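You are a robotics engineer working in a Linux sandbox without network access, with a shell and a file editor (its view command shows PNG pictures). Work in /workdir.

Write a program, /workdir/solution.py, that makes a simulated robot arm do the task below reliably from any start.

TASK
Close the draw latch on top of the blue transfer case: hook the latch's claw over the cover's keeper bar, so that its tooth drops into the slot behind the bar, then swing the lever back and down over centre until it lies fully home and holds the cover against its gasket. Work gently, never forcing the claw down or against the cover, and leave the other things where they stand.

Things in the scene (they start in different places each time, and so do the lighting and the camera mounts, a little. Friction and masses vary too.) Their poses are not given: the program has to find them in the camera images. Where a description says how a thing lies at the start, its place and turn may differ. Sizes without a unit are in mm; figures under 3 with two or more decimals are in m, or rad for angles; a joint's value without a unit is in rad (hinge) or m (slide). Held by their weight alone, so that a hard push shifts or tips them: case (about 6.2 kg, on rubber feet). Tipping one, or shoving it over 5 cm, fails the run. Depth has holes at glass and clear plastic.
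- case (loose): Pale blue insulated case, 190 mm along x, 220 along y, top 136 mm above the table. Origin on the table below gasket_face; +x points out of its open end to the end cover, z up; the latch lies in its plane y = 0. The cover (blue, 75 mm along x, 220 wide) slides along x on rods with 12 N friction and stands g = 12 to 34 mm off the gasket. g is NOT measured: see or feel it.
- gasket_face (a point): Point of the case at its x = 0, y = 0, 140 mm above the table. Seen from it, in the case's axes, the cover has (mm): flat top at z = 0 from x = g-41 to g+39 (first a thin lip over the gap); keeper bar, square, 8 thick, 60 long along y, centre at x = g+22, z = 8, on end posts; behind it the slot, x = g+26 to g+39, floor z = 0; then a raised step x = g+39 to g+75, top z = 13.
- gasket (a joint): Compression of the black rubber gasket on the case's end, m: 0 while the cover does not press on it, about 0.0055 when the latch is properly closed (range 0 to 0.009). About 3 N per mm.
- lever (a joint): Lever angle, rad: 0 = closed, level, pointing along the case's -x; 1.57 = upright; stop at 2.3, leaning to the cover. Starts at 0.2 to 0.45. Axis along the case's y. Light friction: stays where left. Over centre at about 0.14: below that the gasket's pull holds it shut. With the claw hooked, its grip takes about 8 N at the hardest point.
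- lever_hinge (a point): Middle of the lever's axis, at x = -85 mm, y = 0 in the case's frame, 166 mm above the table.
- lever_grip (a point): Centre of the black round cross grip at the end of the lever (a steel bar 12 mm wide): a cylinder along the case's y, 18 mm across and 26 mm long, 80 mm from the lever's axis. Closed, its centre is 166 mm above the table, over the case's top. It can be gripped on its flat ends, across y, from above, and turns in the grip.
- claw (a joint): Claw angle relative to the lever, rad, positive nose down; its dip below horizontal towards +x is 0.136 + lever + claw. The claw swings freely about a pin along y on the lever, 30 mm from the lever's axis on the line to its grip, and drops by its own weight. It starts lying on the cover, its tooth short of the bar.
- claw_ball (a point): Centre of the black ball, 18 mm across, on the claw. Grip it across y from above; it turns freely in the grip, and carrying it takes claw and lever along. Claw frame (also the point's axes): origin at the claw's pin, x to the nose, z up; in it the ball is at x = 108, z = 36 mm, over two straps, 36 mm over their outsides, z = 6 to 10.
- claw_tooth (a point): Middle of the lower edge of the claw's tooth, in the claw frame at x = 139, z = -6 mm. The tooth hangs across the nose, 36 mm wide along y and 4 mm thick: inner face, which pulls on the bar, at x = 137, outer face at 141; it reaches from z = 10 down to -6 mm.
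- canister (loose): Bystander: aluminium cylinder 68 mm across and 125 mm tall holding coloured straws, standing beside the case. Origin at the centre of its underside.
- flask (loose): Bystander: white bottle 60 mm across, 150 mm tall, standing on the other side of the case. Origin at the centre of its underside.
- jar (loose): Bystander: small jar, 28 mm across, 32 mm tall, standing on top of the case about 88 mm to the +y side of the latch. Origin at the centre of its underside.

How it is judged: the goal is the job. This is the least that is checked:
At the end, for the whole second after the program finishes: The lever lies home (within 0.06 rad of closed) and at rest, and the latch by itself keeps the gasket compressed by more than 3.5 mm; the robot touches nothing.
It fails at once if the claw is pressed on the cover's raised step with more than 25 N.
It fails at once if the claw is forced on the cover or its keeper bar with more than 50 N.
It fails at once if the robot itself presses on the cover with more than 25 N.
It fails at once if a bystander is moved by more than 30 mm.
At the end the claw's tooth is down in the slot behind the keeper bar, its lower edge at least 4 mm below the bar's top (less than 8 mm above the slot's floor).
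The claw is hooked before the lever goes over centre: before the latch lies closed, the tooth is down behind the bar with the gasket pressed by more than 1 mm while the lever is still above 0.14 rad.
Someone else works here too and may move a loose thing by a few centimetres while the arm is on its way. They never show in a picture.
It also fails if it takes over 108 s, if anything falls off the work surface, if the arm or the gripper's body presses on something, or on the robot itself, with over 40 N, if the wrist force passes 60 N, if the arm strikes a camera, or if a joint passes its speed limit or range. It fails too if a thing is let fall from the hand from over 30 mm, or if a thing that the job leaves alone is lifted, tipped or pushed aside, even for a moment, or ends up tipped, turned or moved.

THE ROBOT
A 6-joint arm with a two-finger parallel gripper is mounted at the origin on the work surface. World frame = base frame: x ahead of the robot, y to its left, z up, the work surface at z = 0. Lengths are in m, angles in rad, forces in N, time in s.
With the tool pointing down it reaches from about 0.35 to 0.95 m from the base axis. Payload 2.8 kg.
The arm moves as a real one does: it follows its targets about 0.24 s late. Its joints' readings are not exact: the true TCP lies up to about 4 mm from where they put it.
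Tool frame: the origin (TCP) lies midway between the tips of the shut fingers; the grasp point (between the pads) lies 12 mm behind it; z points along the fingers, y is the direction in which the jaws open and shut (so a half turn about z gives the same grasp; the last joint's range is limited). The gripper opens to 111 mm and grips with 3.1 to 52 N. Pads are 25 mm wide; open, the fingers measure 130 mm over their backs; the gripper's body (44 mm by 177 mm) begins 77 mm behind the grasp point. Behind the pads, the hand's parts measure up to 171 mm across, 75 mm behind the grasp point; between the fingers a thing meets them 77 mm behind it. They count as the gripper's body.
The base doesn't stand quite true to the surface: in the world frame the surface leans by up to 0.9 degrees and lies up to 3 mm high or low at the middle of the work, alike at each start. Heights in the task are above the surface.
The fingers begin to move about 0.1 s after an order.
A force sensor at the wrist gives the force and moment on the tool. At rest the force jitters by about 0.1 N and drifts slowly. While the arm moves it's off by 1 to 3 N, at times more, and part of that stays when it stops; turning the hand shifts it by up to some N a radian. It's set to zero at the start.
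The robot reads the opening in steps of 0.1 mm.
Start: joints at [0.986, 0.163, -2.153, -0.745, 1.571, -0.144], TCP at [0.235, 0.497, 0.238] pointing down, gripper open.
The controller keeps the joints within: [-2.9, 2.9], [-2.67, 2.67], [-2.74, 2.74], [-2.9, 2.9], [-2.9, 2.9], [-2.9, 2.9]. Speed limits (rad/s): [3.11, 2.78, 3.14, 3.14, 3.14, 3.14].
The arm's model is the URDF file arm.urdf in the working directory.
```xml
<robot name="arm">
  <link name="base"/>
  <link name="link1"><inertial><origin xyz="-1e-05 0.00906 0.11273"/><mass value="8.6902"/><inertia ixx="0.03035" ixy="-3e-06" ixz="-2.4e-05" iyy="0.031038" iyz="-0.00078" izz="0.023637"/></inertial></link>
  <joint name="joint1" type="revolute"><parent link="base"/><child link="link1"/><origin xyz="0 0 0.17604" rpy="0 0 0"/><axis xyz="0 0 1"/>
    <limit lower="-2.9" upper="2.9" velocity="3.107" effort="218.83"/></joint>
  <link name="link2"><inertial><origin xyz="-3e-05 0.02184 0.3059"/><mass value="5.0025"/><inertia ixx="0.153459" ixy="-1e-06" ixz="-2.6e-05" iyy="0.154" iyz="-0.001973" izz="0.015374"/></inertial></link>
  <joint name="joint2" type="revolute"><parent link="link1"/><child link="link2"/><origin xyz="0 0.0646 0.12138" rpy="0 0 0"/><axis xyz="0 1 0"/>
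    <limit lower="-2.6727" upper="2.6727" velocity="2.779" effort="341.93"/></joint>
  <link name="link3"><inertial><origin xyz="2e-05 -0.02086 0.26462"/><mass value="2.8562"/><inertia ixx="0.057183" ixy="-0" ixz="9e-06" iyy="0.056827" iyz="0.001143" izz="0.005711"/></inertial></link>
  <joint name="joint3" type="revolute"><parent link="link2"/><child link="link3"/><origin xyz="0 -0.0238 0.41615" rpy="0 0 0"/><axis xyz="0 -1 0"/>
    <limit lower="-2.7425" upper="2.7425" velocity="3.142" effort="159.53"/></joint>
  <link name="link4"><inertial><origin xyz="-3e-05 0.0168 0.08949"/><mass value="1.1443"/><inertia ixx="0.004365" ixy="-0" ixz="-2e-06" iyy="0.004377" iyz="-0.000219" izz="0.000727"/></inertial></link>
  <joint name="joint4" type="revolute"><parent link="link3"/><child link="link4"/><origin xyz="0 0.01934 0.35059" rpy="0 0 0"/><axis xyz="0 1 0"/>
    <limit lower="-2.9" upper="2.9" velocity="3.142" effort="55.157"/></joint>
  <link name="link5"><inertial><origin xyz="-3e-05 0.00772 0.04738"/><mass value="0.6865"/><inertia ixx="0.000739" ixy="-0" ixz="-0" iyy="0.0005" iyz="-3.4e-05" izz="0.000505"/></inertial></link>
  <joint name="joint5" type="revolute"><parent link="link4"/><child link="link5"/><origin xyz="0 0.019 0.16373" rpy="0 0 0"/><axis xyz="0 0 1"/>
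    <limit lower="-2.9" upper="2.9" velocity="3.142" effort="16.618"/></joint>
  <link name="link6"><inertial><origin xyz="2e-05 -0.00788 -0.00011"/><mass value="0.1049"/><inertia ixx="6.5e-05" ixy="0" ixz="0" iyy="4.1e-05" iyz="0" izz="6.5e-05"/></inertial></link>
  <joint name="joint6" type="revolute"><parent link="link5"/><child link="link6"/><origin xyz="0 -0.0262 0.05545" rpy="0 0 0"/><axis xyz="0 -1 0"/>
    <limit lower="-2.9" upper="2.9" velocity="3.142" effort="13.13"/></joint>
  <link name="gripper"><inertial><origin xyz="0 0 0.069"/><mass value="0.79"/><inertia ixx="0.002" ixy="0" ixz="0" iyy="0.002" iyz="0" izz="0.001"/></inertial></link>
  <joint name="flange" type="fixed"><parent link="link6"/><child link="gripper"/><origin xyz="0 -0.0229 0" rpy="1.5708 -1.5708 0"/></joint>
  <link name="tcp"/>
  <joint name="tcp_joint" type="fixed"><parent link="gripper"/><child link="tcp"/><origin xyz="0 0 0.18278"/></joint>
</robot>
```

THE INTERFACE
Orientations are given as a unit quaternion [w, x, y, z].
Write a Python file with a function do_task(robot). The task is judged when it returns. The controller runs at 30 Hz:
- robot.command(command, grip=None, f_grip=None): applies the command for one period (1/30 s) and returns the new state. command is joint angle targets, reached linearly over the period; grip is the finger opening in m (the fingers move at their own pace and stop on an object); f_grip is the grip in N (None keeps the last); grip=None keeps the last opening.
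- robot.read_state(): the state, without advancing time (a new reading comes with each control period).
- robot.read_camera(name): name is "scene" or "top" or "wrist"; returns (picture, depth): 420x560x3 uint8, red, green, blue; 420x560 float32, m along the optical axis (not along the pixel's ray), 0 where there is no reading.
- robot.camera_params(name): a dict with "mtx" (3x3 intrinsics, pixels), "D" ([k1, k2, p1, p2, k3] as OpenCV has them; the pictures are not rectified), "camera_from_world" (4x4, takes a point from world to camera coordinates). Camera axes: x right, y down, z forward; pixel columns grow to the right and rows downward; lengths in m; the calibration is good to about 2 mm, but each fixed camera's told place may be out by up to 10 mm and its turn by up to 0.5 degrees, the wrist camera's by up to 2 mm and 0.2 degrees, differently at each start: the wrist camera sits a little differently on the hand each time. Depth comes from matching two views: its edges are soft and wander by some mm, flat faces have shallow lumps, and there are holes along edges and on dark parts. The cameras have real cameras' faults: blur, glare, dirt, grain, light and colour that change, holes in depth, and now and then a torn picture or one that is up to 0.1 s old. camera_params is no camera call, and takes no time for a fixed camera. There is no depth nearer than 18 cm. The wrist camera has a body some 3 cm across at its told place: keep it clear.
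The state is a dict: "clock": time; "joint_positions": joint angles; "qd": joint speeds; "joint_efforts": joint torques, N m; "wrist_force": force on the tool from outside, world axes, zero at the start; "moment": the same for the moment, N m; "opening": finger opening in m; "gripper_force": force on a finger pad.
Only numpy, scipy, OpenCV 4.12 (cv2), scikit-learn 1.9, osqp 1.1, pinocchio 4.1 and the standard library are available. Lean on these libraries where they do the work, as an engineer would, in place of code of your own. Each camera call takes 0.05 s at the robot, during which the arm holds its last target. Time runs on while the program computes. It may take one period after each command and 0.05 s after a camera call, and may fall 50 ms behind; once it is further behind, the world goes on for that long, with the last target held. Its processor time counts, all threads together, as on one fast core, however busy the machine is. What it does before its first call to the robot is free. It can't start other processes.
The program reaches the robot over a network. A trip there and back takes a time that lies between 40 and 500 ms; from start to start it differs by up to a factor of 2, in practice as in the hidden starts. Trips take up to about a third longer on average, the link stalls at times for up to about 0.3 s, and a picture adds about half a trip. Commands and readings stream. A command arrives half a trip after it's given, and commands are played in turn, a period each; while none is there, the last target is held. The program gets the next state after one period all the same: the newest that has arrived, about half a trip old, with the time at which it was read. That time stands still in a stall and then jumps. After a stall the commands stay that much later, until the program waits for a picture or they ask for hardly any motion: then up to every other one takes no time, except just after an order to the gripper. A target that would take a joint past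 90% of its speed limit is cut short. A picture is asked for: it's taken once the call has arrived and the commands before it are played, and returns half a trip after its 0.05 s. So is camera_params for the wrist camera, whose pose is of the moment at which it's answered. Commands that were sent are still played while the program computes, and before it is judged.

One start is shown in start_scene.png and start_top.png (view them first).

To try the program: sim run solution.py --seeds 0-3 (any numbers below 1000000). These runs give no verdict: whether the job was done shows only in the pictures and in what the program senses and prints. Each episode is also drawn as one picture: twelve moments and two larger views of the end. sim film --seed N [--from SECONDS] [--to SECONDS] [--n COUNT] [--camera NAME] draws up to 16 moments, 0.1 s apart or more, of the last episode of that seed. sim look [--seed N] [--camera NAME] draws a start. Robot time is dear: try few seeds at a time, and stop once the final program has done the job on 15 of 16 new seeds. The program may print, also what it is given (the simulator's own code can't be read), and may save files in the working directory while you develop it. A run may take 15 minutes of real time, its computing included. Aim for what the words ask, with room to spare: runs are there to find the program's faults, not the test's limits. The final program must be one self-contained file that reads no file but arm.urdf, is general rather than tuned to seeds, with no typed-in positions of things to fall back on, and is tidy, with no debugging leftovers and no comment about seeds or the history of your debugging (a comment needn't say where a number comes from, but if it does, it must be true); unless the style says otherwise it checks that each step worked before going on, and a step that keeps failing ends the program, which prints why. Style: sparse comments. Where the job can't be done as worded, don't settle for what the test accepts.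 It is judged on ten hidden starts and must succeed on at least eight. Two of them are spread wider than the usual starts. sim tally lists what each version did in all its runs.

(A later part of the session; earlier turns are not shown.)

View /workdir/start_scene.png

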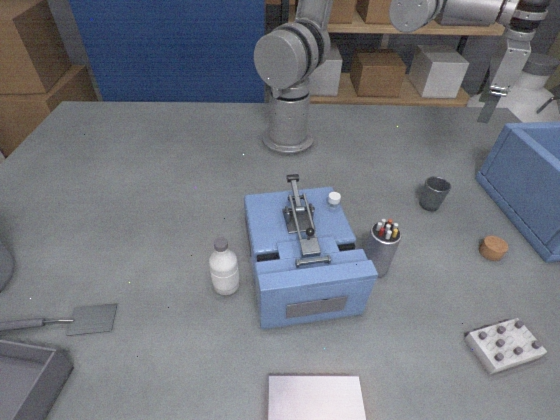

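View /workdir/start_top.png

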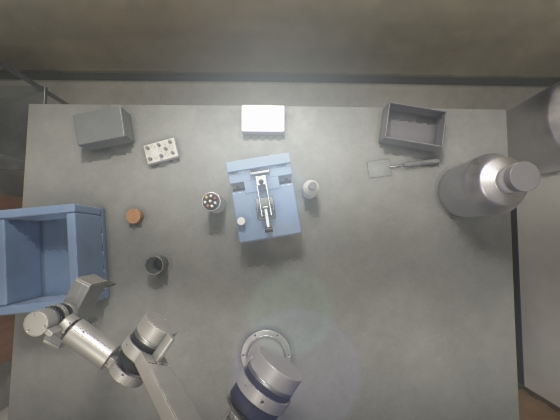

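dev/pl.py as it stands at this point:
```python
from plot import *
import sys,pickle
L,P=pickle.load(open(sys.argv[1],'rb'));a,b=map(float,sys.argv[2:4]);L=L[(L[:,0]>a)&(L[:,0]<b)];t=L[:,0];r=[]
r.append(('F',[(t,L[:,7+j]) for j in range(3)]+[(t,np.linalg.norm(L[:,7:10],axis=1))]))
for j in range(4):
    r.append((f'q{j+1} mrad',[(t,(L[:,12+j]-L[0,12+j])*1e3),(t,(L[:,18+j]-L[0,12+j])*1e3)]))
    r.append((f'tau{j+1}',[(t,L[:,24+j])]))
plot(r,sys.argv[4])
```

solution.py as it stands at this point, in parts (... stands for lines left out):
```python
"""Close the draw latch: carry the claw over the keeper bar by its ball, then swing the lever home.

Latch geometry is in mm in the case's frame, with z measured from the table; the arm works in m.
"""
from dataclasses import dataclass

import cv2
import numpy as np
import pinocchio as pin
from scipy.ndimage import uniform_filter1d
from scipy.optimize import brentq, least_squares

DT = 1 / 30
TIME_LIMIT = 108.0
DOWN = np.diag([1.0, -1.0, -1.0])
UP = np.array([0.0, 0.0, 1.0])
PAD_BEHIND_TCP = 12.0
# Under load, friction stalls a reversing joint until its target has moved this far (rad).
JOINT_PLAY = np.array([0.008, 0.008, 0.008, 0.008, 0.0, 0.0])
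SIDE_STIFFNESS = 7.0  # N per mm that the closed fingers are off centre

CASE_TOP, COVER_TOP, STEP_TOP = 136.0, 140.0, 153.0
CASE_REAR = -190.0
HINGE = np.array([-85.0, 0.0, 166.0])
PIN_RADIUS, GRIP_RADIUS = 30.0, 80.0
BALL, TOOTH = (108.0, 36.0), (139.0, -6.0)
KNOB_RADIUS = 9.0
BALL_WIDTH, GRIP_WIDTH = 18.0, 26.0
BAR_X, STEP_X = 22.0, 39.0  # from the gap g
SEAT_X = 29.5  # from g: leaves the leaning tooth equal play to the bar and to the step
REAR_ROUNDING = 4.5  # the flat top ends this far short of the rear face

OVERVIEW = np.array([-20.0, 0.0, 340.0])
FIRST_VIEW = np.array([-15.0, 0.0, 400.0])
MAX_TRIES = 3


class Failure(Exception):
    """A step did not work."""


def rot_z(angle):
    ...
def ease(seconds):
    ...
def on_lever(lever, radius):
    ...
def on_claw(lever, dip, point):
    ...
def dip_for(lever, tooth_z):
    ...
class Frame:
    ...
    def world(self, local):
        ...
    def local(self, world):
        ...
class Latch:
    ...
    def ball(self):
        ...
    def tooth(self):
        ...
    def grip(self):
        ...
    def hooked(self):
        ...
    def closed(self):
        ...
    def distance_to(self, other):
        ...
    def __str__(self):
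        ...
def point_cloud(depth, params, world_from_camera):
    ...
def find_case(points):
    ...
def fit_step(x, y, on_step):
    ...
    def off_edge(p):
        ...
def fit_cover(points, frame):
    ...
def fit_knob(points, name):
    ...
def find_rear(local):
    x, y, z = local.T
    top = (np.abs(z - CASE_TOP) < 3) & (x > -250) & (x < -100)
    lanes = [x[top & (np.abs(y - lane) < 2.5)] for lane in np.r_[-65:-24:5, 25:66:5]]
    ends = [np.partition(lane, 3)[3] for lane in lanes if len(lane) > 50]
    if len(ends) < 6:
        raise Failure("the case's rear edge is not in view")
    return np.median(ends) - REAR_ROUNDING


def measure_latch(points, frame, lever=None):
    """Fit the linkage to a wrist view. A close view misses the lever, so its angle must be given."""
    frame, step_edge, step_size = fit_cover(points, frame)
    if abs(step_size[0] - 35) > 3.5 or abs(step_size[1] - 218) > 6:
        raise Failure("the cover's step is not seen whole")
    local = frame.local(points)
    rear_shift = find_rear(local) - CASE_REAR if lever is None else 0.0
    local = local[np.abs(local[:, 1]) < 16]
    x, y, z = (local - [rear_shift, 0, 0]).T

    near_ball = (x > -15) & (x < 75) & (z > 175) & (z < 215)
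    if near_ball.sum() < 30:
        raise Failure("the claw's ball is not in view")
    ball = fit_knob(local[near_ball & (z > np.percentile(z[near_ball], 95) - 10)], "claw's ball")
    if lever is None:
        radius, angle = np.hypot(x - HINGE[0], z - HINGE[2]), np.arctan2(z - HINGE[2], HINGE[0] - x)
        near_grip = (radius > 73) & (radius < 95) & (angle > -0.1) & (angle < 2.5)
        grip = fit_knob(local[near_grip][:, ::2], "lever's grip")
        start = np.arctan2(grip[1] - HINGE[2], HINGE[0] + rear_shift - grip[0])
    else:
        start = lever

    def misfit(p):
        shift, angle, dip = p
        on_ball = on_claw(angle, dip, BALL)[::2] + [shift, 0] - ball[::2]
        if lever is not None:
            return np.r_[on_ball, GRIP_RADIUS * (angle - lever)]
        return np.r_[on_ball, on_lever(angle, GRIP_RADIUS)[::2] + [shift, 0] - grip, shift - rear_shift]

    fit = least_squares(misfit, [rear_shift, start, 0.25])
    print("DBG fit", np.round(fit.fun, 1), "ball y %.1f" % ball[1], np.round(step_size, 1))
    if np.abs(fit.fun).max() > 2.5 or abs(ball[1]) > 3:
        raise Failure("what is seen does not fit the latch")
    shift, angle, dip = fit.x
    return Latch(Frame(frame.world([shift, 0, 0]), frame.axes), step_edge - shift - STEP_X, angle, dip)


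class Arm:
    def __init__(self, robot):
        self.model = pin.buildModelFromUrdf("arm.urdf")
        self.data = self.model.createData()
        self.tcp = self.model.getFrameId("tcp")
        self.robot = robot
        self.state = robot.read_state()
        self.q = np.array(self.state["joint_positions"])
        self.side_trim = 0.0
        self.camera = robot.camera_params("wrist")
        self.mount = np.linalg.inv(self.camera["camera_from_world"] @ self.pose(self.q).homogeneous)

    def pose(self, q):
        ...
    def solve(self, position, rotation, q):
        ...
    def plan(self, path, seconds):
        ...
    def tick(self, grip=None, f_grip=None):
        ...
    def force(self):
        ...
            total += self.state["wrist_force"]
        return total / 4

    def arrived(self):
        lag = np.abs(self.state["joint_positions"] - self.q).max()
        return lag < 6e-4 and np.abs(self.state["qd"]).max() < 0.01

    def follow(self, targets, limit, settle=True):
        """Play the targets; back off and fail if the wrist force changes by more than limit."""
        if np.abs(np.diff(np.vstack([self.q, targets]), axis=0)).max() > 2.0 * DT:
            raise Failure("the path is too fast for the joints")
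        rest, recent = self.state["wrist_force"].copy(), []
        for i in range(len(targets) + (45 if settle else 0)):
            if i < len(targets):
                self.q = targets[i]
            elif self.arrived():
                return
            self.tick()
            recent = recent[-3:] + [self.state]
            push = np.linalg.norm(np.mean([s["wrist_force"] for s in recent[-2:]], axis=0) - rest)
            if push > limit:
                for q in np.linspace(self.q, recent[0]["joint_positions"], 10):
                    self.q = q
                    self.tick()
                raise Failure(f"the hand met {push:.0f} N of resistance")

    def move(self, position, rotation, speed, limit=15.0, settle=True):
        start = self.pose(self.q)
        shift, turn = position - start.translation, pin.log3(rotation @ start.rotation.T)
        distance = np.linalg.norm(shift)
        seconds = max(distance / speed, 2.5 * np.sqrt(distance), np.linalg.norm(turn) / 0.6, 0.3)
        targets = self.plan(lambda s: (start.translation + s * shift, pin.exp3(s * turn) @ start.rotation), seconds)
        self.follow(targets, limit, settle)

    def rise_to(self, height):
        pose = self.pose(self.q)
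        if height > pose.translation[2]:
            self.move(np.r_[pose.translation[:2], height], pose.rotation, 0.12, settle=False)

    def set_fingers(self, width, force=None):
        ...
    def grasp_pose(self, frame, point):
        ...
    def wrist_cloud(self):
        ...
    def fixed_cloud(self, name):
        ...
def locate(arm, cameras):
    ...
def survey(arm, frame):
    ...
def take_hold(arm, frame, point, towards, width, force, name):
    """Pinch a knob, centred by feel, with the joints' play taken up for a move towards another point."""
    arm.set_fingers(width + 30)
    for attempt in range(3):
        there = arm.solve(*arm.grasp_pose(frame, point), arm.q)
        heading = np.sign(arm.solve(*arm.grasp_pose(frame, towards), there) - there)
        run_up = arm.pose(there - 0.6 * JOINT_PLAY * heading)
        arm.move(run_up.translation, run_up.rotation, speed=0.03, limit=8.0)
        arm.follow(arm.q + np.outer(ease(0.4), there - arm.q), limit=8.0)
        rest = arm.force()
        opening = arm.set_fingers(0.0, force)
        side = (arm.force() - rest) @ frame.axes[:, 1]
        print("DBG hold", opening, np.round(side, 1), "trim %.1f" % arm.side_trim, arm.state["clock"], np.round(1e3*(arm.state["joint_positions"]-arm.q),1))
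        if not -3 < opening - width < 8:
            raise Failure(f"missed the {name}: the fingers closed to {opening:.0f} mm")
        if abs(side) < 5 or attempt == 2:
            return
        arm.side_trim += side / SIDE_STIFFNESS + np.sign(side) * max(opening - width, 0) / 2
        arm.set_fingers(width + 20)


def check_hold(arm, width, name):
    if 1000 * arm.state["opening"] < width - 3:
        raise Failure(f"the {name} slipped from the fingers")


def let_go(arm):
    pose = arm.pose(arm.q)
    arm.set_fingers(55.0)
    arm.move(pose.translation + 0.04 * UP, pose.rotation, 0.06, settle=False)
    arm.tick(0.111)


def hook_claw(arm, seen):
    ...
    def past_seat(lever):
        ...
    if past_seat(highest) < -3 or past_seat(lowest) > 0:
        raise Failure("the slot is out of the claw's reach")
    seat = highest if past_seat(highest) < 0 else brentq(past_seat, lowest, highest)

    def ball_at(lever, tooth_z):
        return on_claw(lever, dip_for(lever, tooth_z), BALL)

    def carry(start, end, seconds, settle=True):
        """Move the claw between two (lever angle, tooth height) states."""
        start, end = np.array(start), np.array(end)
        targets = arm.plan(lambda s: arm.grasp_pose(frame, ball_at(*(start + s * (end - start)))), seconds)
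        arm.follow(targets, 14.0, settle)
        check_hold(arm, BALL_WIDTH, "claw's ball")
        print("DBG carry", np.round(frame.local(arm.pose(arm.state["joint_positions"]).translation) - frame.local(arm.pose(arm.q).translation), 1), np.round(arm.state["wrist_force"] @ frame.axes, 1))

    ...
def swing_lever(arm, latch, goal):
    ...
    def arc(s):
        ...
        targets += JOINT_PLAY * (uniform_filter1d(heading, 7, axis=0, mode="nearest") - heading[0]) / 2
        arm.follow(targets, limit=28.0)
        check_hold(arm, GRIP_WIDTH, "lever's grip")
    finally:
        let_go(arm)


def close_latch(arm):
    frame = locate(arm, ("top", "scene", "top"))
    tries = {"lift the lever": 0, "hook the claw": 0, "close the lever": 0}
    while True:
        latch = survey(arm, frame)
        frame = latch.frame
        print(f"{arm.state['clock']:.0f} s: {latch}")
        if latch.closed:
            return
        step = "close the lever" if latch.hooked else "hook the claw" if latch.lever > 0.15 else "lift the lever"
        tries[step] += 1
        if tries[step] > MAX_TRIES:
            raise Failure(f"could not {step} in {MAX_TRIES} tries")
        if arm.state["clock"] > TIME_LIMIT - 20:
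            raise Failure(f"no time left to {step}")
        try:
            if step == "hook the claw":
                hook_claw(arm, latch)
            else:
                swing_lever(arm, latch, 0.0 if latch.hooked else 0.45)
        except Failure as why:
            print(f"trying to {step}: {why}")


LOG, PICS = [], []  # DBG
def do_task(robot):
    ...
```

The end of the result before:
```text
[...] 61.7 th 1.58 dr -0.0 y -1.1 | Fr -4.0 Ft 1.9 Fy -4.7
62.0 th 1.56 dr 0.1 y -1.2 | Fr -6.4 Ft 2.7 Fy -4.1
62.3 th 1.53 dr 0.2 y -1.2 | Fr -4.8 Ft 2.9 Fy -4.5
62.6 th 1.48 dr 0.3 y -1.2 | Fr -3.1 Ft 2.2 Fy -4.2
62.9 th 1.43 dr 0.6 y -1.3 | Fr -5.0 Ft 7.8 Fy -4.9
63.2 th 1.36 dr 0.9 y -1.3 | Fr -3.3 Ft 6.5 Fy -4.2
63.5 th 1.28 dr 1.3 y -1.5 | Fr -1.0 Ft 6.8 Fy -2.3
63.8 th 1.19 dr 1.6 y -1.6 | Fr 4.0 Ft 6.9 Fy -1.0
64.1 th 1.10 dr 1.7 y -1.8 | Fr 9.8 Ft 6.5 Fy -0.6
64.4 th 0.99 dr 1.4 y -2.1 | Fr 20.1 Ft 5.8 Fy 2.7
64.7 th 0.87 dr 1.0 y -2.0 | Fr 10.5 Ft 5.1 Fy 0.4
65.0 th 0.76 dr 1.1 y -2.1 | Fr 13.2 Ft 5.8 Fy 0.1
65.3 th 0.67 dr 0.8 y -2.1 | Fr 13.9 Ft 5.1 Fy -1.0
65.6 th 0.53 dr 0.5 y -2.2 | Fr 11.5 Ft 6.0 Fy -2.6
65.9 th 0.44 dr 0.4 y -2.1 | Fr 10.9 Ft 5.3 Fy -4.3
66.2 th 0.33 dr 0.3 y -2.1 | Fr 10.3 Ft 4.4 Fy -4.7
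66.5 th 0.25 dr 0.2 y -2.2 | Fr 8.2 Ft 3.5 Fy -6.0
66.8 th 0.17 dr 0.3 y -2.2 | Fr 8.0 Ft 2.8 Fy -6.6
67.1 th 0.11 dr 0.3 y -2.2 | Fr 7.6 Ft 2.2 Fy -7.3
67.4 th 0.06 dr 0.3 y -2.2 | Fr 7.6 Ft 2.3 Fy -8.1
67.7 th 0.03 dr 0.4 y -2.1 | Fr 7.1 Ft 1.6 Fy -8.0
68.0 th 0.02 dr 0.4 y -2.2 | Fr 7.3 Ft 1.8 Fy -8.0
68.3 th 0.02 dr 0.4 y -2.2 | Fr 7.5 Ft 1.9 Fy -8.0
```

```bash
cd /workdir; cat > dev/ed.py <<'E'
s=open('solution.py').read()
def between(a,b,new):
    global s
    i=s.index(a); j=s.index(b,i); s=s[:i]+new+s[j:]
def rep(a,b):
    global s
    assert s.count(a)==1,a; s=s.replace(a,b)
rep("SIDE_STIFFNESS = 7.0","GIVE = 0.12  # mm/s that the hand yields per N across the lever's arc\nSIDE_STIFFNESS = 7.0")
rep('''    local = local[np.abs(local[:, 1]) < 16]
''','''    x, y, z = local.T
    straps = y[(np.abs(y) < 22) & (z > STEP_TOP + 3) & (x > -60) & (x < 20)]
    if len(straps) < 200:
        raise Failure("the claw is not in view")
    middle = np.mean(np.percentile(straps, [8, 92]))
    local = local[np.abs(y) < 16]
''')
rep("or abs(ball[1]) > 3:","or max(abs(ball[1]), abs(middle)) > 3.5:")
rep("frame.world([shift, 0, 0])","frame.world([shift, middle, 0])")
between("    def follow(","    def move(",'''    def follow(self, targets, limit, settle=True):
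        """Play the targets; back off and fail if the wrist force changes by more than limit."""
        rest, recent = self.state["wrist_force"].copy(), deque(maxlen=4)

        def step():
            self.tick()
            recent.append(self.state)
            push = np.linalg.norm(np.mean([s["wrist_force"] for s in recent][-2:], axis=0) - rest)
            if push > limit:
                for q in np.linspace(self.q, recent[0]["joint_positions"], 10):
                    self.q = q
                    self.tick()
                raise Failure(f"the hand met {push:.0f} N of resistance")

        for q in targets:
            if np.abs(q - self.q).max() > 2.0 * DT:
                raise Failure("the path is too fast for the joints")
            self.q = q
            step()
        for _ in range(40 if settle else 0):
            if self.arrived():
                break
            step()

    def shift_joints(self, change, limit):
        self.follow(self.q + np.outer(ease(0.4), change), limit)

''')
rep("from dataclasses","from collections import deque\nfrom dataclasses")
rep("arm.follow(arm.q + np.outer(ease(0.4), there - arm.q), limit=8.0)","arm.shift_joints(there - arm.q, limit=8.0)")
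rep("abs(side) < 5 or","abs(side) < 6 or")
between("    def carry(","def close_latch(",'''    def carry(start, end, seconds, lead=0.0, settle=True):
        """Move the claw between two (lever angle, tooth height) states."""
        start, end = np.array(start), np.array(end)
        targets = arm.plan(lambda s: arm.grasp_pose(frame, ball_at(*(start + s * (end - start)))), seconds)
        arm.follow(targets + lead, CARRY_LIMIT, settle)
        check_hold(arm, BALL_WIDTH, "claw's ball")
        print("DBG carry", np.round(frame.local(arm.pose(arm.state["joint_positions"]).translation) - frame.local(arm.pose(targets[-1]).translation), 1), np.round(arm.state["wrist_force"] @ frame.axes, 1))

    lifted = (max(latch.lever, 0.55), STEP_TOP + 10)
    over_slot, entry, seated = (seat, STEP_TOP + 15), (seat, STEP_TOP + 4), (seat, COVER_TOP + 1.5)
    try:
        take_hold(arm, frame, latch.ball, latch.ball + [20, 0, 0], BALL_WIDTH, 8.0, "claw's ball")
        carry((latch.lever, latch.tooth[2]), lifted, 1.6, settle=False)
        carry(lifted, over_slot, 3.0, settle=False)
        carry(over_slot, entry, 1.4)
        carry(entry, seated, 2.0, lead=take_up_play(arm))
    finally:
        let_go(arm)


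def swing_lever(arm, latch, goal):
    frame, sweep = latch.frame, goal - latch.lever
    seconds = 1.0 + 4.0 * abs(sweep)

    def pose_at(angle, outward=0.0, sideways=0.0):
        return arm.grasp_pose(frame, on_lever(angle, GRIP_RADIUS + outward) + [0.0, sideways, 0.0])

    def yielding_arc(rest):
        heading = np.sign(np.gradient(arm.plan(lambda s: pose_at(latch.lever + s * sweep), seconds), axis=0))
        leads = JOINT_PLAY * (uniform_filter1d(heading, 7, axis=0, mode="nearest") - heading[0]) / 2
        give = np.zeros(2)
        for angle, lead in zip(latch.lever + sweep * ease(seconds), leads):
            x, _, z = frame.local(arm.pose(arm.state["joint_positions"]).translation) + PAD_BEHIND_TCP * UP - HINGE
            fx, fy, fz = (arm.state["wrist_force"] - rest) @ frame.axes
            load = np.array([(fx * x + fz * z) / np.hypot(x, z), fy])
            give = np.clip(give + GIVE * DT * (load - np.clip(load, -2, 2)), -3, 3)
            yield arm.solve(*pose_at(angle, *give), arm.q) + lead
        print("DBG give", give.round(1))

    arm.move(*arm.grasp_pose(frame, latch.grip + 40 * UP), speed=0.1, settle=False)
    try:
        onward = on_lever(latch.lever + 0.02 * sweep, GRIP_RADIUS)
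        rest = take_hold(arm, frame, latch.grip, onward, GRIP_WIDTH, 14.0, "lever's grip")
        arm.follow(yielding_arc(rest), SWING_LIMIT)
        check_hold(arm, GRIP_WIDTH, "lever's grip")
    finally:
        let_go(arm)


''')
rep("def check_hold(",'''def take_up_play(arm):
    """Push the targets on until stalled joints have arrived; returns the lead that this takes."""
    goal = arm.q
    for attempt in range(4):
        actual = arm.state["joint_positions"]
        error = 1000 * np.linalg.norm(arm.pose(actual).translation[:2] - arm.pose(goal).translation[:2])
        print("DBG play %.1f" % error, np.round(1e3 * (goal - actual), 1))
        if error < 1.2 or attempt == 3:
            break
        arm.shift_joints((goal - actual) * (JOINT_PLAY > 0), CARRY_LIMIT)
    if error > 3:
        raise Failure(f"the hand stays {error:.0f} mm off its place")
    return arm.q - goal


def check_hold(''')
rep("MAX_TRIES = 3\n","CARRY_LIMIT, SWING_LIMIT = 13.0, 30.0\nMAX_TRIES = 3\n")
rep("attempt == 2:\n            return\n","attempt == 2:\n            return rest\n")
rep('''for a move towards another point."""''','''for a move towards another point.

    Returns the wrist force of the empty hand.
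    """''')
open('solution.py','w').write(s)
E
python3 dev/ed.py; sim run solution.py --seeds 0-3 | grep -v "DBG fit"
```

```text
seed 0: ran (61.1 s, 0.1 s of it while the program computed)
  peaks (forces smoothed over 0.04 s; joint_speed as a share of its limit): {'wrist_N': 20.63, 'joint_speed': 0.25}
  printed:
    9 s: gap 22.6 mm, lever 0.214 rad, tooth -23.6 mm from the bar's centre and -0.2 mm up
    DBG near gap 23.0 mm, lever 0.214 rad, tooth -24.0 mm from the bar's centre and 0.0 mm up 0.5364583504975107
    DBG hold 17.16 3.8 trim 0.0 18.0333 [ 0.  -0.1 -0.   0.2  0.9 -0.3]
    DBG carry [-1.7  0.3 -7. ] [-2.9  2.3 -1.4]
    DBG carry [-2.3  0.1  5.2] [-1.1  4.9 -1. ]
    DBG carry [ 1.5 -0.4  2.6] [-0.4  9.3 -0.8]
    DBG play 1.5 [-0.2  2.2 -5.5 -5.9 -0.7 -0. ]
    DBG play 1.9 [-0.3  0.2 -3.3  1.  -1.4 -0. ]
    DBG play 0.5 [-0.2  0.1 -0.3  1.1 -1.  -0. ]
    DBG carry [0.2 0.  0.1] [ 2.7  5.8 -0.1]
    37 s: gap 21.5 mm, lever 1.884 rad, tooth +8.7 mm from the bar's centre and 0.0 mm up
    DBG hold 25.92 5.7 trim 0.0 43.8333 [ 0.1 -0.1  0.1  0.3  0.6  0.2]
    DBG give [3.  0.3]
    59 s: gap -5.5 mm, lever -0.011 rad, tooth +5.4 mm from the bar's centre and 0.8 mm up
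    The latch is closed.
    data/run_215325363.pkl
seed 1: ran (57.2 s, 0.07 s of it while the program computed)
  peaks (forces smoothed over 0.04 s; joint_speed as a share of its limit): {'wrist_N': 18.1, 'joint_speed': 0.24}
  printed:
    8 s: gap 14.5 mm, lever 0.378 rad, tooth -15.1 mm from the bar's centre and 0.6 mm up
    DBG near gap 15.5 mm, lever 0.378 rad, tooth -16.2 mm from the bar's centre and 0.1 mm up 0.9124531935071846
    DBG hold 17.16 -8.8 trim 0.0 16.4917 [-0.2 -0.1  0.4 -0.  -1.2 -0.2]
    DBG hold 17.16 -0.8 trim -1.3 21.1833 [-0.  -0.   0.  -0.   0.3 -0.5]
    DBG carry [-0.  -0.1 -3.9] [-3.4  1.4 -1. ]
    DBG carry [-1.9  0.1 -0.3] [-1.9  0.7 -0.9]
    DBG carry [0.3 0.  0.4] [0.6 1.  0. ]
    DBG play 0.3 [-0.2  0.2 -0.6 -0.1  0.   0. ]
    DBG carry [-0.  -0.   0.1] [-0.1  1.3 -0. ]
    35 s: gap 13.9 mm, lever 1.644 rad, tooth +8.8 mm from the bar's centre and 0.4 mm up
    DBG hold 25.92 3.2 trim -1.3 41.275 [ 0.  -0.1  0.   0.2  0.9 -0.2]
    DBG give [2.  0.1]
    56 s: gap -5.6 mm, lever -0.008 rad, tooth +5.4 mm from the bar's centre and 0.4 mm up
    The latch is closed.
    data/run_215320902.pkl
seed 2: ran (59.79 s, 0.07 s of it while the program computed)
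  peaks (forces smoothed over 0.04 s; joint_speed as a share of its limit): {'wrist_N': 22.2, 'joint_speed': 0.21}
  printed:
    9 s: gap 25.7 mm, lever 0.385 rad, tooth -26.4 mm from the bar's centre and 0.4 mm up
    DBG near gap 25.8 mm, lever 0.385 rad, tooth -26.4 mm from the bar's centre and 0.7 mm up 0.7494044750156919
    DBG hold 17.16 1.7 trim 0.0 17.25 [ 0.  -0.1 -0.   0.2  1.8  0. ]
    DBG carry [ 0.2  0.2 -3.9] [-2.9  3.3 -1.4]
    DBG carry [-2.5  0.1  5.2] [-1.6  3.9 -1.1]
    DBG carry [ 1.2 -0.2  1.6] [-1.6  7.2 -0.1]
    DBG play 1.2 [-0.1  0.5 -4.5 -4.  -0.3 -0. ]
    DBG play 2.0 [-0.1  0.5 -3.8  0.7 -0.5 -0. ]
    DBG play 0.4 [-0.   0.6 -0.2  0.8 -0.2 -0. ]
    DBG carry [ 0.1 -0.  -0.2] [1.4 6.6 0.1]
    36 s: gap 24.7 mm, lever 1.967 rad, tooth +8.4 mm from the bar's centre and 0.3 mm up
    DBG hold 25.92 5.5 trim 0.0 42.5 [ 0.1  0.2  0.1  0.1  0.7 -0.1]
    DBG give [3.  0.1]
    58 s: gap -5.0 mm, lever -0.006 rad, tooth +4.9 mm from the bar's centre and 0.7 mm up
    The latch is closed.
    data/run_215322942.pkl
seed 3: ran (58.22 s, 0.12 s of it while the program computed)
  peaks (forces smoothed over 0.04 s; joint_speed as a share of its limit): {'wrist_N': 17.95, 'joint_speed': 0.21}
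  printed:
    8 s: gap 13.4 mm, lever 0.318 rad, tooth -14.3 mm from the bar's centre and 0.1 mm up
    DBG near gap 14.1 mm, lever 0.318 rad, tooth -15.0 mm from the bar's centre and 0.1 mm up 0.5080453362847249
    DBG hold 17.16 0.2 trim 0.0 16.8667 [-0.  -0.1 -0.   0.1 -0.1  0.5]
    DBG carry [-0.3 -0.  -4.4] [-3.2  0.6 -2. ]
    DBG carry [-2.   0.1 -0.3] [-1.5  1.2 -0.8]
    DBG carry [ 1.8 -0.4  1.8] [-0.9  5.9 -0.9]
    DBG play 1.8 [-0.8 -0.2 -4.9 -1.9  0.1 -0. ]
    DBG play 1.7 [-0.6 -0.2  4.6  2.4  1.3  0. ]
    DBG play 1.7 [-0.6 -0.2  4.6  2.4  1.3 -0. ]
    DBG play 1.7 [-0.6 -0.2  4.6  2.4  1.3 -0. ]
    trying to hook the claw: the hand met 13 N of resistance
    36 s: gap 11.8 mm, lever 1.653 rad, tooth +11.0 mm from the bar's centre and 0.0 mm up
    DBG hold 25.92 -0.5 trim 0.0 42.5 [-0.   0.2  0.1  0.2  0.2 -0.1]
    DBG give [ 2.6 -0.5]
    57 s: gap -5.7 mm, lever -0.009 rad, tooth +5.6 mm from the bar's centre and 1.0 mm up
    The latch is closed.
    data/run_215327942.pkl
seed 0 drawn, picture: /workdir/pics/film_15_0.png
seed 1 drawn, picture: /workdir/pics/film_15_1.png
seed 2 drawn, picture: /workdir/pics/film_15_2.png
seed 3 drawn, picture: /workdir/pics/film_15_3.png
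4 run
```

```bash
cd /workdir; python3 dev/pl.py data/run_215327942.pkl 20 33 m0.png;python3 dev/pl.py data/run_215322942.pkl 42 54 m1.png
```

View /workdir/m0.png

View /workdir/m1.png

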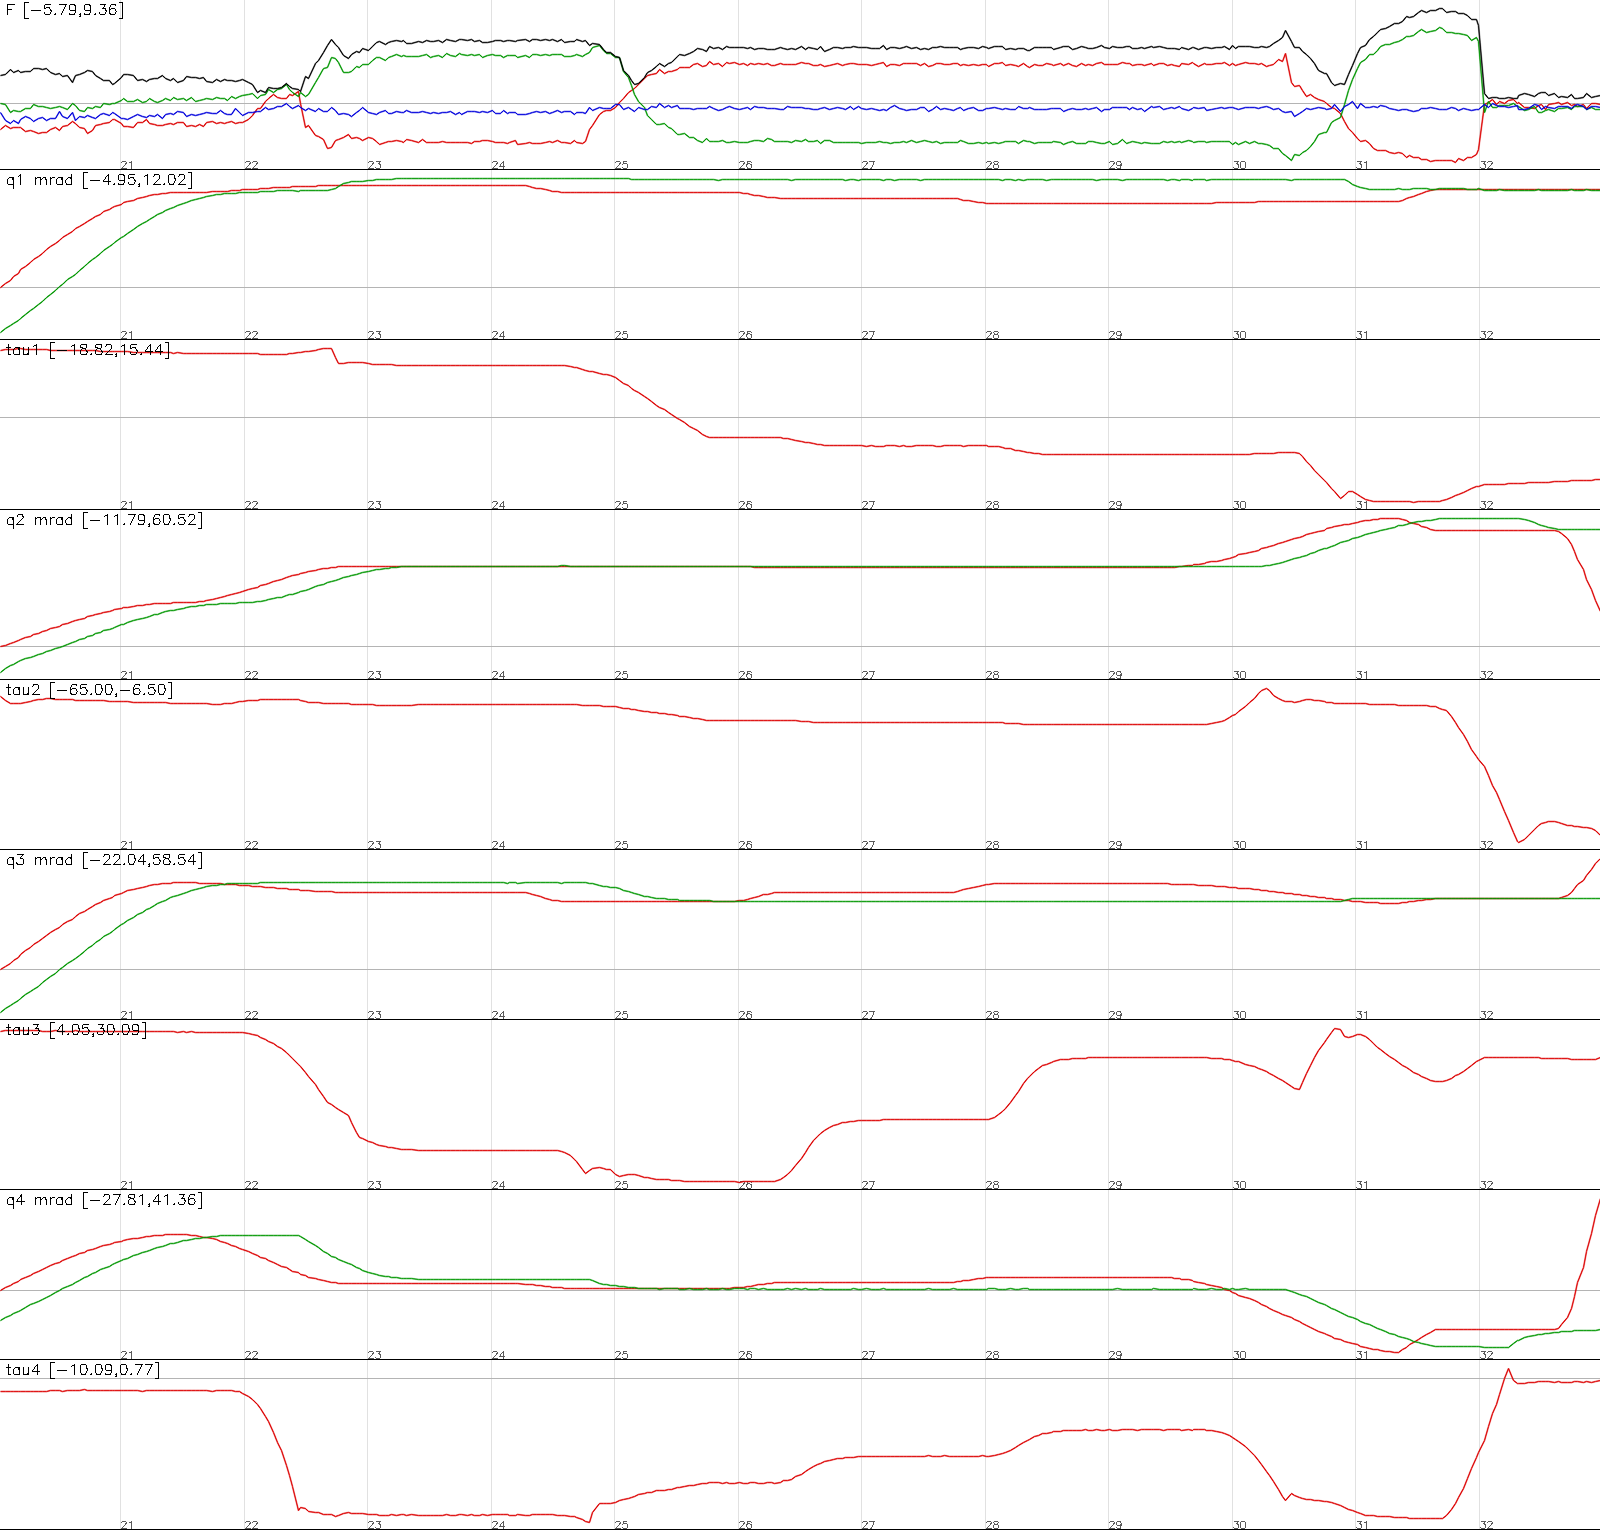

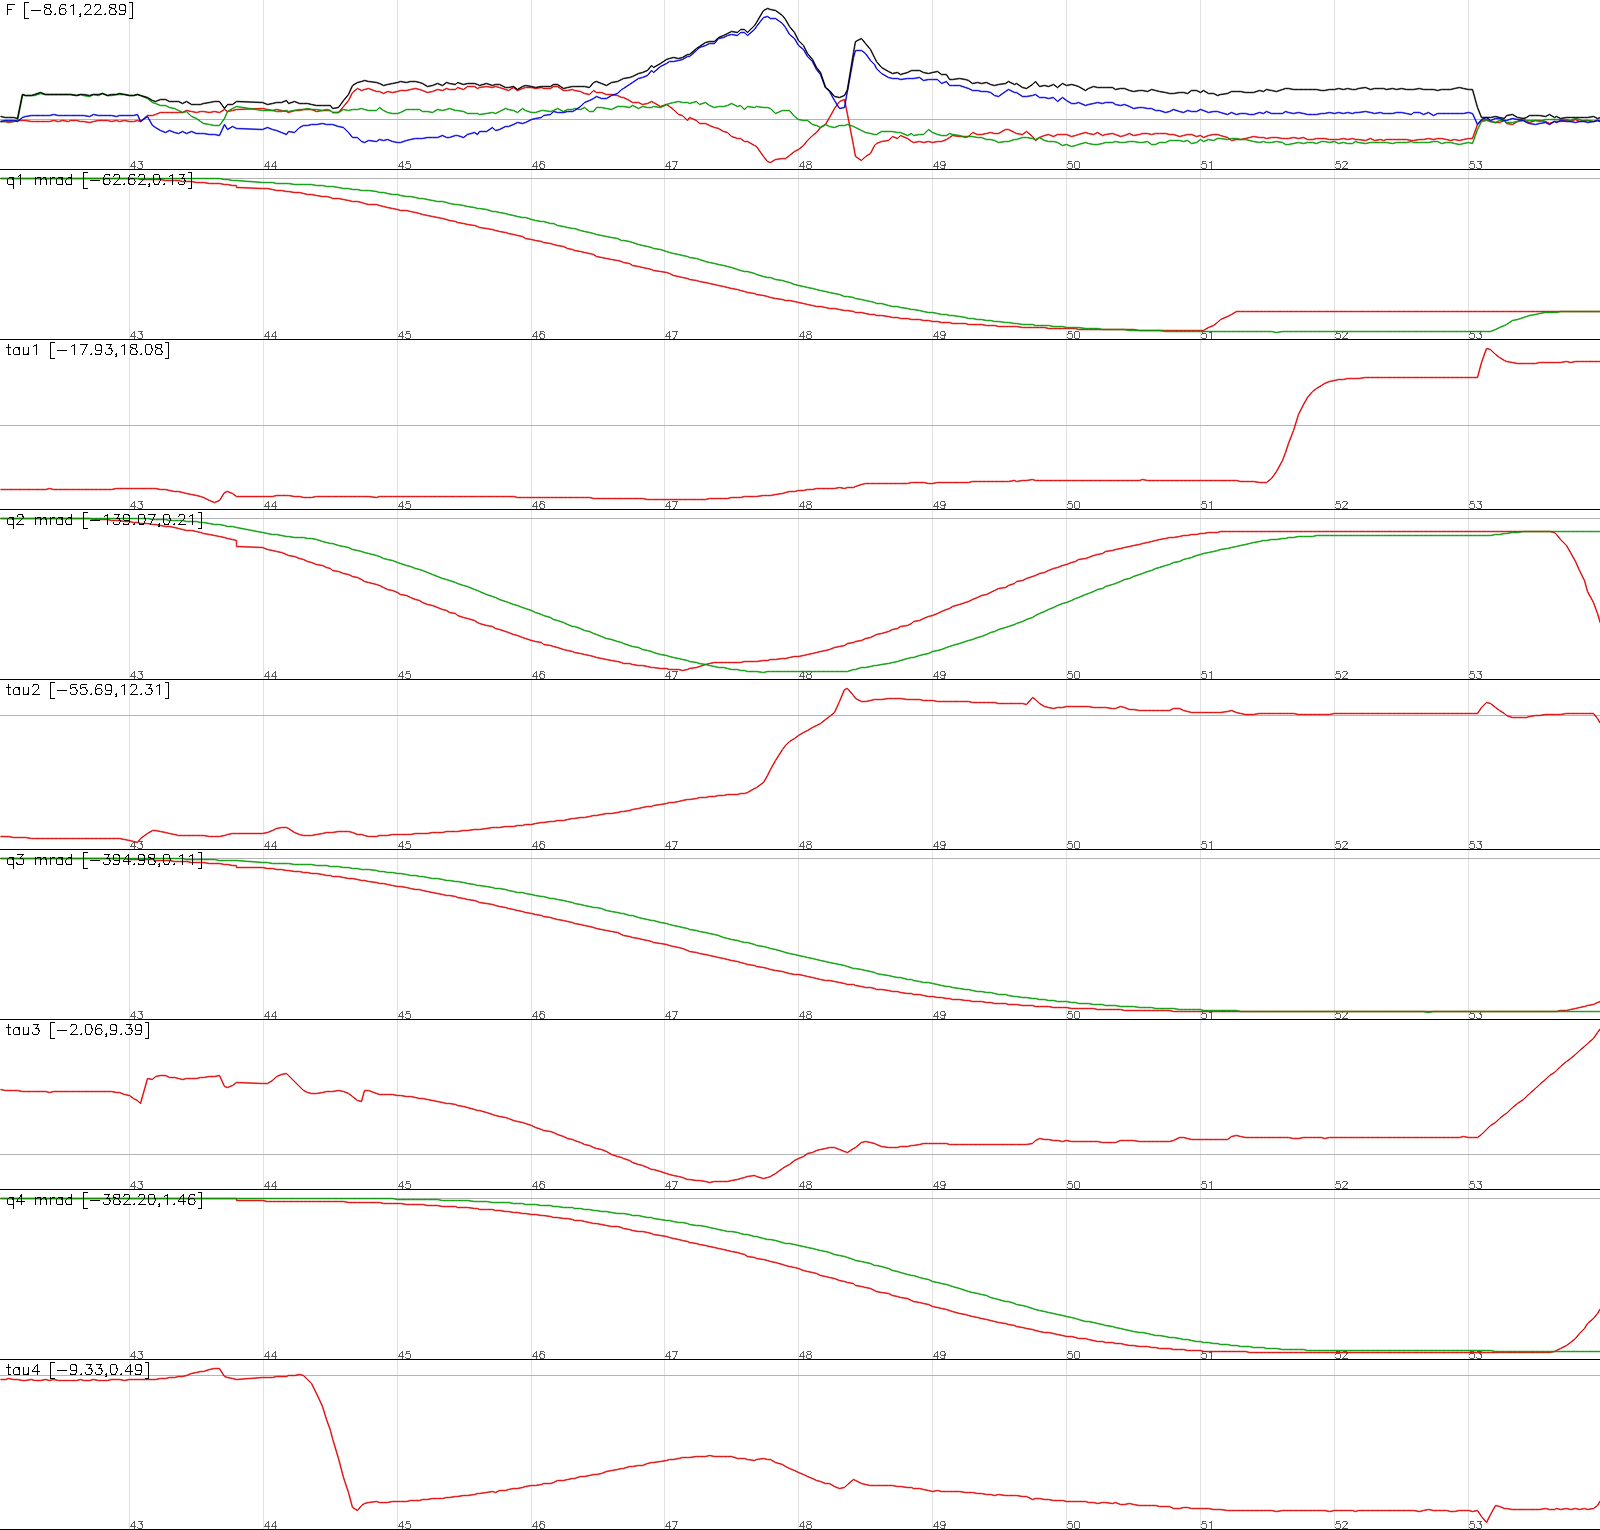

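```bash
cd /workdir; cat > dev/ed.py <<'E'
s=open('solution.py').read()
def between(a,b,new):
    global s
    i=s.index(a); j=s.index(b,i); s=s[:i]+new+s[j:]
def rep(a,b):
    global s
    assert s.count(a)==1,a; s=s.replace(a,b)
rep("from scipy.ndimage import uniform_filter1d\n","")
rep('''by more than limit."""
        rest, recent = self.state["wrist_force"].copy(), deque(maxlen=4)
''','''by more than limit."""
        rest = self.state["wrist_force"] if self.empty_force is None else self.empty_force
        recent = deque(maxlen=4)
''')
rep("        self.side_trim = 0.0\n","        self.side_trim = 0.0\n        self.empty_force = None  # set while the hand holds something\n")
rep('''for a move towards another point.

    Returns the wrist force of the empty hand.
    """''','''for a move towards another point."""''')
rep("attempt == 2:\n            return rest\n","attempt == 2:\n            arm.empty_force = rest\n            return\n")
rep("    arm.set_fingers(55.0)\n","    arm.set_fingers(55.0)\n    arm.empty_force = None\n")
rep("13.0, 30.0","15.0, 30.0")
between("def take_up_play(","def check_hold(",'''def take_up_play(arm, heading):
    """Lead the stalled joints along their heading until they arrive; returns the lead."""
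    goal, lead = arm.q, np.zeros(6)
    for _ in range(3):
        wanted = lead + goal - arm.state["joint_positions"]
        change = heading * np.clip(heading * wanted, 0, 1.25 * JOINT_PLAY) - lead
        print("DBG play", np.round(1e3 * (goal - arm.state["joint_positions"]), 1))
        if np.abs(change).max() < 0.002:
            break
        arm.shift_joints(change, CARRY_LIMIT)
        lead += change
    off = 1000 * np.linalg.norm((arm.pose(arm.state["joint_positions"]).translation - arm.pose(goal).translation)[:2])
    print("DBG off %.1f" % off)
    if off > 3.5:
        raise Failure(f"the hand stays {off:.0f} mm off its place")
    return lead


''')
rep("        carry(entry, seated, 2.0, lead=take_up_play(arm))\n","""        heading = np.sign(arm.solve(*arm.grasp_pose(frame, ball_at(*seated)), arm.q) - arm.q)
        carry(entry, seated, 2.0, lead=take_up_play(arm, heading))
""")
between("    def yielding_arc(","            x, _, z =",'''    def yielding_arc():
        rates = np.gradient(arm.plan(lambda s: pose_at(latch.lever + s * sweep), seconds), DT, axis=0)
        first = heading = np.sign(rates[0])
        give, lead = np.zeros(2), np.zeros(6)
        for angle, rate in zip(latch.lever + sweep * ease(seconds), rates):
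            heading = np.where(np.abs(rate) > 0.002, np.sign(rate), heading)
            lead += 0.3 * (JOINT_PLAY * (heading - first) / 2 - lead)
''')
rep('["wrist_force"] - rest) @ frame.axes\n','["wrist_force"] - arm.empty_force) @ frame.axes\n')
rep("rest = take_hold(","take_hold(")
rep("yielding_arc(rest)","yielding_arc()")
open('solution.py','w').write(s)
E
python3 dev/ed.py; sim run solution.py --seeds 6-11 | grep -v "DBG fit"
```

```text
seed 6: ran (64.07 s, 0.12 s of it while the program computed)
  peaks (forces smoothed over 0.04 s; joint_speed as a share of its limit): {'wrist_N': 22.07, 'joint_speed': 0.22}
  printed:
    9 s: gap 33.5 mm, lever 0.332 rad, tooth -34.3 mm from the bar's centre and 0.6 mm up
    DBG near gap 33.9 mm, lever 0.332 rad, tooth -34.8 mm from the bar's centre and 0.1 mm up 0.9771707680275726
    DBG hold 17.16 4.8 trim 0.0 18.6917 [ 0.1 -0.1  0.2 -0.   1.1 -0.2]
    DBG carry [ -1.7   0.1 -14.8] [-2.4  7.1 -0.6]
    DBG carry [-4.3  0.3  0.8] [-0.9  4.1 -0.9]
    DBG carry [1.2 0.5 1.3] [-4.6  2.8 -1. ]
    DBG play [-0.4  0.2 -5.1 -5.3  0.1 -0.1]
    DBG play [ 0.5  0.2  0.4  4.5 -0.1 -0.1]
    DBG play [ 0.5  0.3  0.4  4.5 -0.1 -0. ]
    DBG off 1.0
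    DBG carry [ 0.1 -0.   0.1] [ 2.7  7.5 -0.1]
    38 s: gap 33.4 mm, lever 2.249 rad, tooth +8.6 mm from the bar's centre and 0.2 mm up
    DBG hold 25.92 4.9 trim 0.0 45.2583 [ 0.6 -0.5  0.   0.   3.6 -0.2]
    DBG give [3.  1.1]
    62 s: gap -5.2 mm, lever -0.006 rad, tooth +5.0 mm from the bar's centre and 0.5 mm up
    The latch is closed.
    data/run_215448561.pkl
seed 7: ran (58.08 s, 0.11 s of it while the program computed)
  peaks (forces smoothed over 0.04 s; joint_speed as a share of its limit): {'wrist_N': 19.81, 'joint_speed': 0.22}
  printed:
    9 s: gap 30.9 mm, lever 0.306 rad, tooth -31.9 mm from the bar's centre and -0.4 mm up
    DBG near gap 31.3 mm, lever 0.306 rad, tooth -32.1 mm from the bar's centre and 0.3 mm up 0.8676740664589443
    DBG hold 17.16 -4.0 trim 0.0 18.3333 [-0.1 -0.1 -0.  -0.  -0.3  0.1]
    DBG carry [-1.4 -0.1 -7.9] [-4.3 -4.9 -1.6]
    DBG carry [-3.7  0.1 -0. ] [-1.7 -2.6 -0.8]
    DBG carry [0.4 0.1 0.5] [ 2.7 -2.6  0.1]
    DBG play [-0.   0.2 -0.6  0.4 -0.3 -0.1]
    DBG off 0.4
    DBG carry [-0.   0.1  0.2] [-0.5 -2.2 -0.3]
    33 s: gap 30.8 mm, lever 2.149 rad, tooth +8.1 mm from the bar's centre and 0.3 mm up
    DBG hold 25.92 2.9 trim 0.0 39.925 [ 0.1 -0.   0.  -0.   0.6 -0. ]
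    DBG give [ 3.  -0.1]
    56 s: gap -4.7 mm, lever -0.005 rad, tooth +4.5 mm from the bar's centre and 0.2 mm up
    The latch is closed.
    data/run_215442777.pkl
seed 8: ran (57.43 s, 0.1 s of it while the program computed)
  peaks (forces smoothed over 0.04 s; joint_speed as a share of its limit): {'wrist_N': 17.62, 'joint_speed': 0.22}
  printed:
    10 s: gap 18.9 mm, lever 0.339 rad, tooth -19.7 mm from the bar's centre and 0.3 mm up
    DBG near gap 19.9 mm, lever 0.339 rad, tooth -20.7 mm from the bar's centre and 0.1 mm up 0.9985310603182981
    DBG hold 17.16 -1.2 trim 0.0 19.1083 [-0.  -0.1  0.2 -0.  -1.1 -0.4]
    DBG carry [-1.1  0.  -8.4] [-3.4 -3.7 -1.8]
    DBG carry [-3.9  0.1 -0.4] [-1.8 -1.5 -0.8]
    DBG carry [0.5 0.2 0.4] [ 1.8 -2.2 -0.2]
    DBG play [-0.4  0.2 -0.6  0.2 -0.5  0. ]
    DBG off 0.5
    DBG carry [0.  0.1 0.1] [ 0.4 -1.3 -0.1]
    34 s: gap 18.3 mm, lever 1.774 rad, tooth +8.6 mm from the bar's centre and 0.3 mm up
    DBG hold 25.92 -1.8 trim 0.0 40.6 [-0.4  0.2 -0.  -0.5 -0.7 -0.1]
    DBG give [ 3.  -1.3]
    56 s: gap -5.8 mm, lever -0.009 rad, tooth +5.6 mm from the bar's centre and 0.4 mm up
    The latch is closed.
    data/run_215437845.pkl
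seed 9: ran (61.21 s, 0.1 s of it while the program computed)
  peaks (forces smoothed over 0.04 s; joint_speed as a share of its limit): {'wrist_N': 22.43, 'joint_speed': 0.21}
  printed:
    9 s: gap 20.7 mm, lever 0.341 rad, tooth -21.5 mm from the bar's centre and 0.1 mm up
    DBG near gap 21.9 mm, lever 0.341 rad, tooth -22.7 mm from the bar's centre and 0.3 mm up 1.439400069282263
    DBG hold 17.16 9.5 trim 0.0 17.9333 [ 0.2 -0.1  0.1 -0.   0.6  0.2]
    DBG hold 17.16 -1.9 trim 1.4 23.1083 [-0.  -0.   0.   0.  -0.3  0.4]
    DBG carry [-0.1 -0.1 -5.8] [-3.9 -2.7 -1.3]
    DBG carry [-3.6  0.1 -0.3] [-2.  -1.3 -1.2]
    DBG carry [0.3 0.1 0.4] [ 1.1 -0.7 -0.2]
    DBG play [-0.1  0.1 -0.6  0.1 -0.   0.1]
    DBG off 0.3
    DBG carry [ 0.1 -0.2  0.1] [-1.1  2.7 -0.9]
    37 s: gap 21.3 mm, lever 1.853 rad, tooth +8.1 mm from the bar's centre and 0.5 mm up
    DBG hold 25.92 -1.7 trim 1.4 44.2667 [-0.   0.2  0.1 -0.  -0.2  0. ]
    DBG give [ 3. -1.]
    60 s: gap -5.0 mm, lever -0.010 rad, tooth +4.9 mm from the bar's centre and 1.2 mm up
    The latch is closed.
    data/run_215443990.pkl
seed 10: ran (63.78 s, 0.07 s of it while the program computed)
  peaks (forces smoothed over 0.04 s; joint_speed as a share of its limit): {'wrist_N': 19.9, 'joint_speed': 0.22}
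  printed:
    9 s: gap 16.6 mm, lever 0.375 rad, tooth -17.4 mm from the bar's centre and 0.2 mm up
    DBG near gap 17.1 mm, lever 0.375 rad, tooth -17.7 mm from the bar's centre and 0.6 mm up 0.8737075670621395
    DBG hold 17.16 -3.5 trim 0.0 18.8167 [-0.3 -0.1 -0.   0.7 -2.4 -0.3]
    DBG carry [-0.7 -0.7 -8.2] [-3.2 -4.1 -2. ]
    DBG carry [-3.2 -0.1  4.5] [-1.5 -6.3 -0.9]
    DBG carry [0.9 0.4 1.9] [ -1.  -10.6  -0.5]
    DBG play [-0.2  1.6 -4.5 -5.6  0.9 -1.3]
    DBG play [ 0.9 -0.  -4.5  0.1  0.8 -1.3]
    DBG play [ 0.7 -1.8  8.4  5.6 -2.7  0.1]
    DBG off 0.8
    DBG carry [2.  0.5 4.2] [ -4.3 -11.7   1.1]
    40 s: gap 15.7 mm, lever 1.734 rad, tooth +11.8 mm from the bar's centre and 5.0 mm up
    DBG hold 25.92 -4.6 trim 0.0 46.7667 [-0.1 -0.5 -0.7  0.3 -2.1 -0.2]
    DBG give [ 2.2 -2.1]
    62 s: gap -4.7 mm, lever -0.009 rad, tooth +4.6 mm from the bar's centre and 1.0 mm up
    The latch is closed.
    data/run_215508446.pkl
seed 11: ran (60.03 s, 0.14 s of it while the program computed)
  peaks (forces smoothed over 0.04 s; joint_speed as a share of its limit): {'wrist_N': 17.0, 'joint_speed': 0.17}
  printed:
    9 s: gap 16.8 mm, lever 0.271 rad, tooth -17.7 mm from the bar's centre and 0.5 mm up
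    DBG near gap 17.1 mm, lever 0.271 rad, tooth -18.0 mm from the bar's centre and 0.3 mm up 1.1624586244809545
    DBG hold 17.16 7.1 trim 0.0 17.8167 [ 0.1 -0.1  0.8 -0.1  0.9  0. ]
    DBG hold 17.16 1.2 trim 1.0 22.925 [ 0.  -0.2  0.1 -0.  -0.3  0.3]
    DBG carry [-1.7  0.  -6.9] [-4.5  0.2 -1.3]
    DBG carry [-2.9 -0.  -0.3] [-1.9  1.7 -1.1]
    DBG carry [ 0.5 -0.   0.4] [1.2 2.3 0.3]
    DBG play [ 0.6  0.2 -0.6  0.2  0.1 -0. ]
    DBG off 0.5
    DBG carry [-0.   0.   0.1] [0.2 3.3 0.1]
    37 s: gap 15.6 mm, lever 1.681 rad, tooth +8.5 mm from the bar's centre and 0.8 mm up
    DBG hold 25.92 4.2 trim 1.0 43.8667 [ 0.4  0.3 -0.  -0.6  0.2 -0.3]
    DBG give [1.8 0.3]
    58 s: gap -5.2 mm, lever -0.005 rad, tooth +5.1 mm from the bar's centre and 1.0 mm up
    The latch is closed.
    data/run_215508628.pkl
seed 6 drawn, picture: /workdir/pics/film_21_6.png
seed 7 drawn, picture: /workdir/pics/film_21_7.png
seed 8 drawn, picture: /workdir/pics/film_21_8.png
seed 9 drawn, picture: /workdir/pics/film_21_9.png
seed 10 drawn, picture: /workdir/pics/film_21_10.png
seed 11 drawn, picture: /workdir/pics/film_21_11.png
6 run
```

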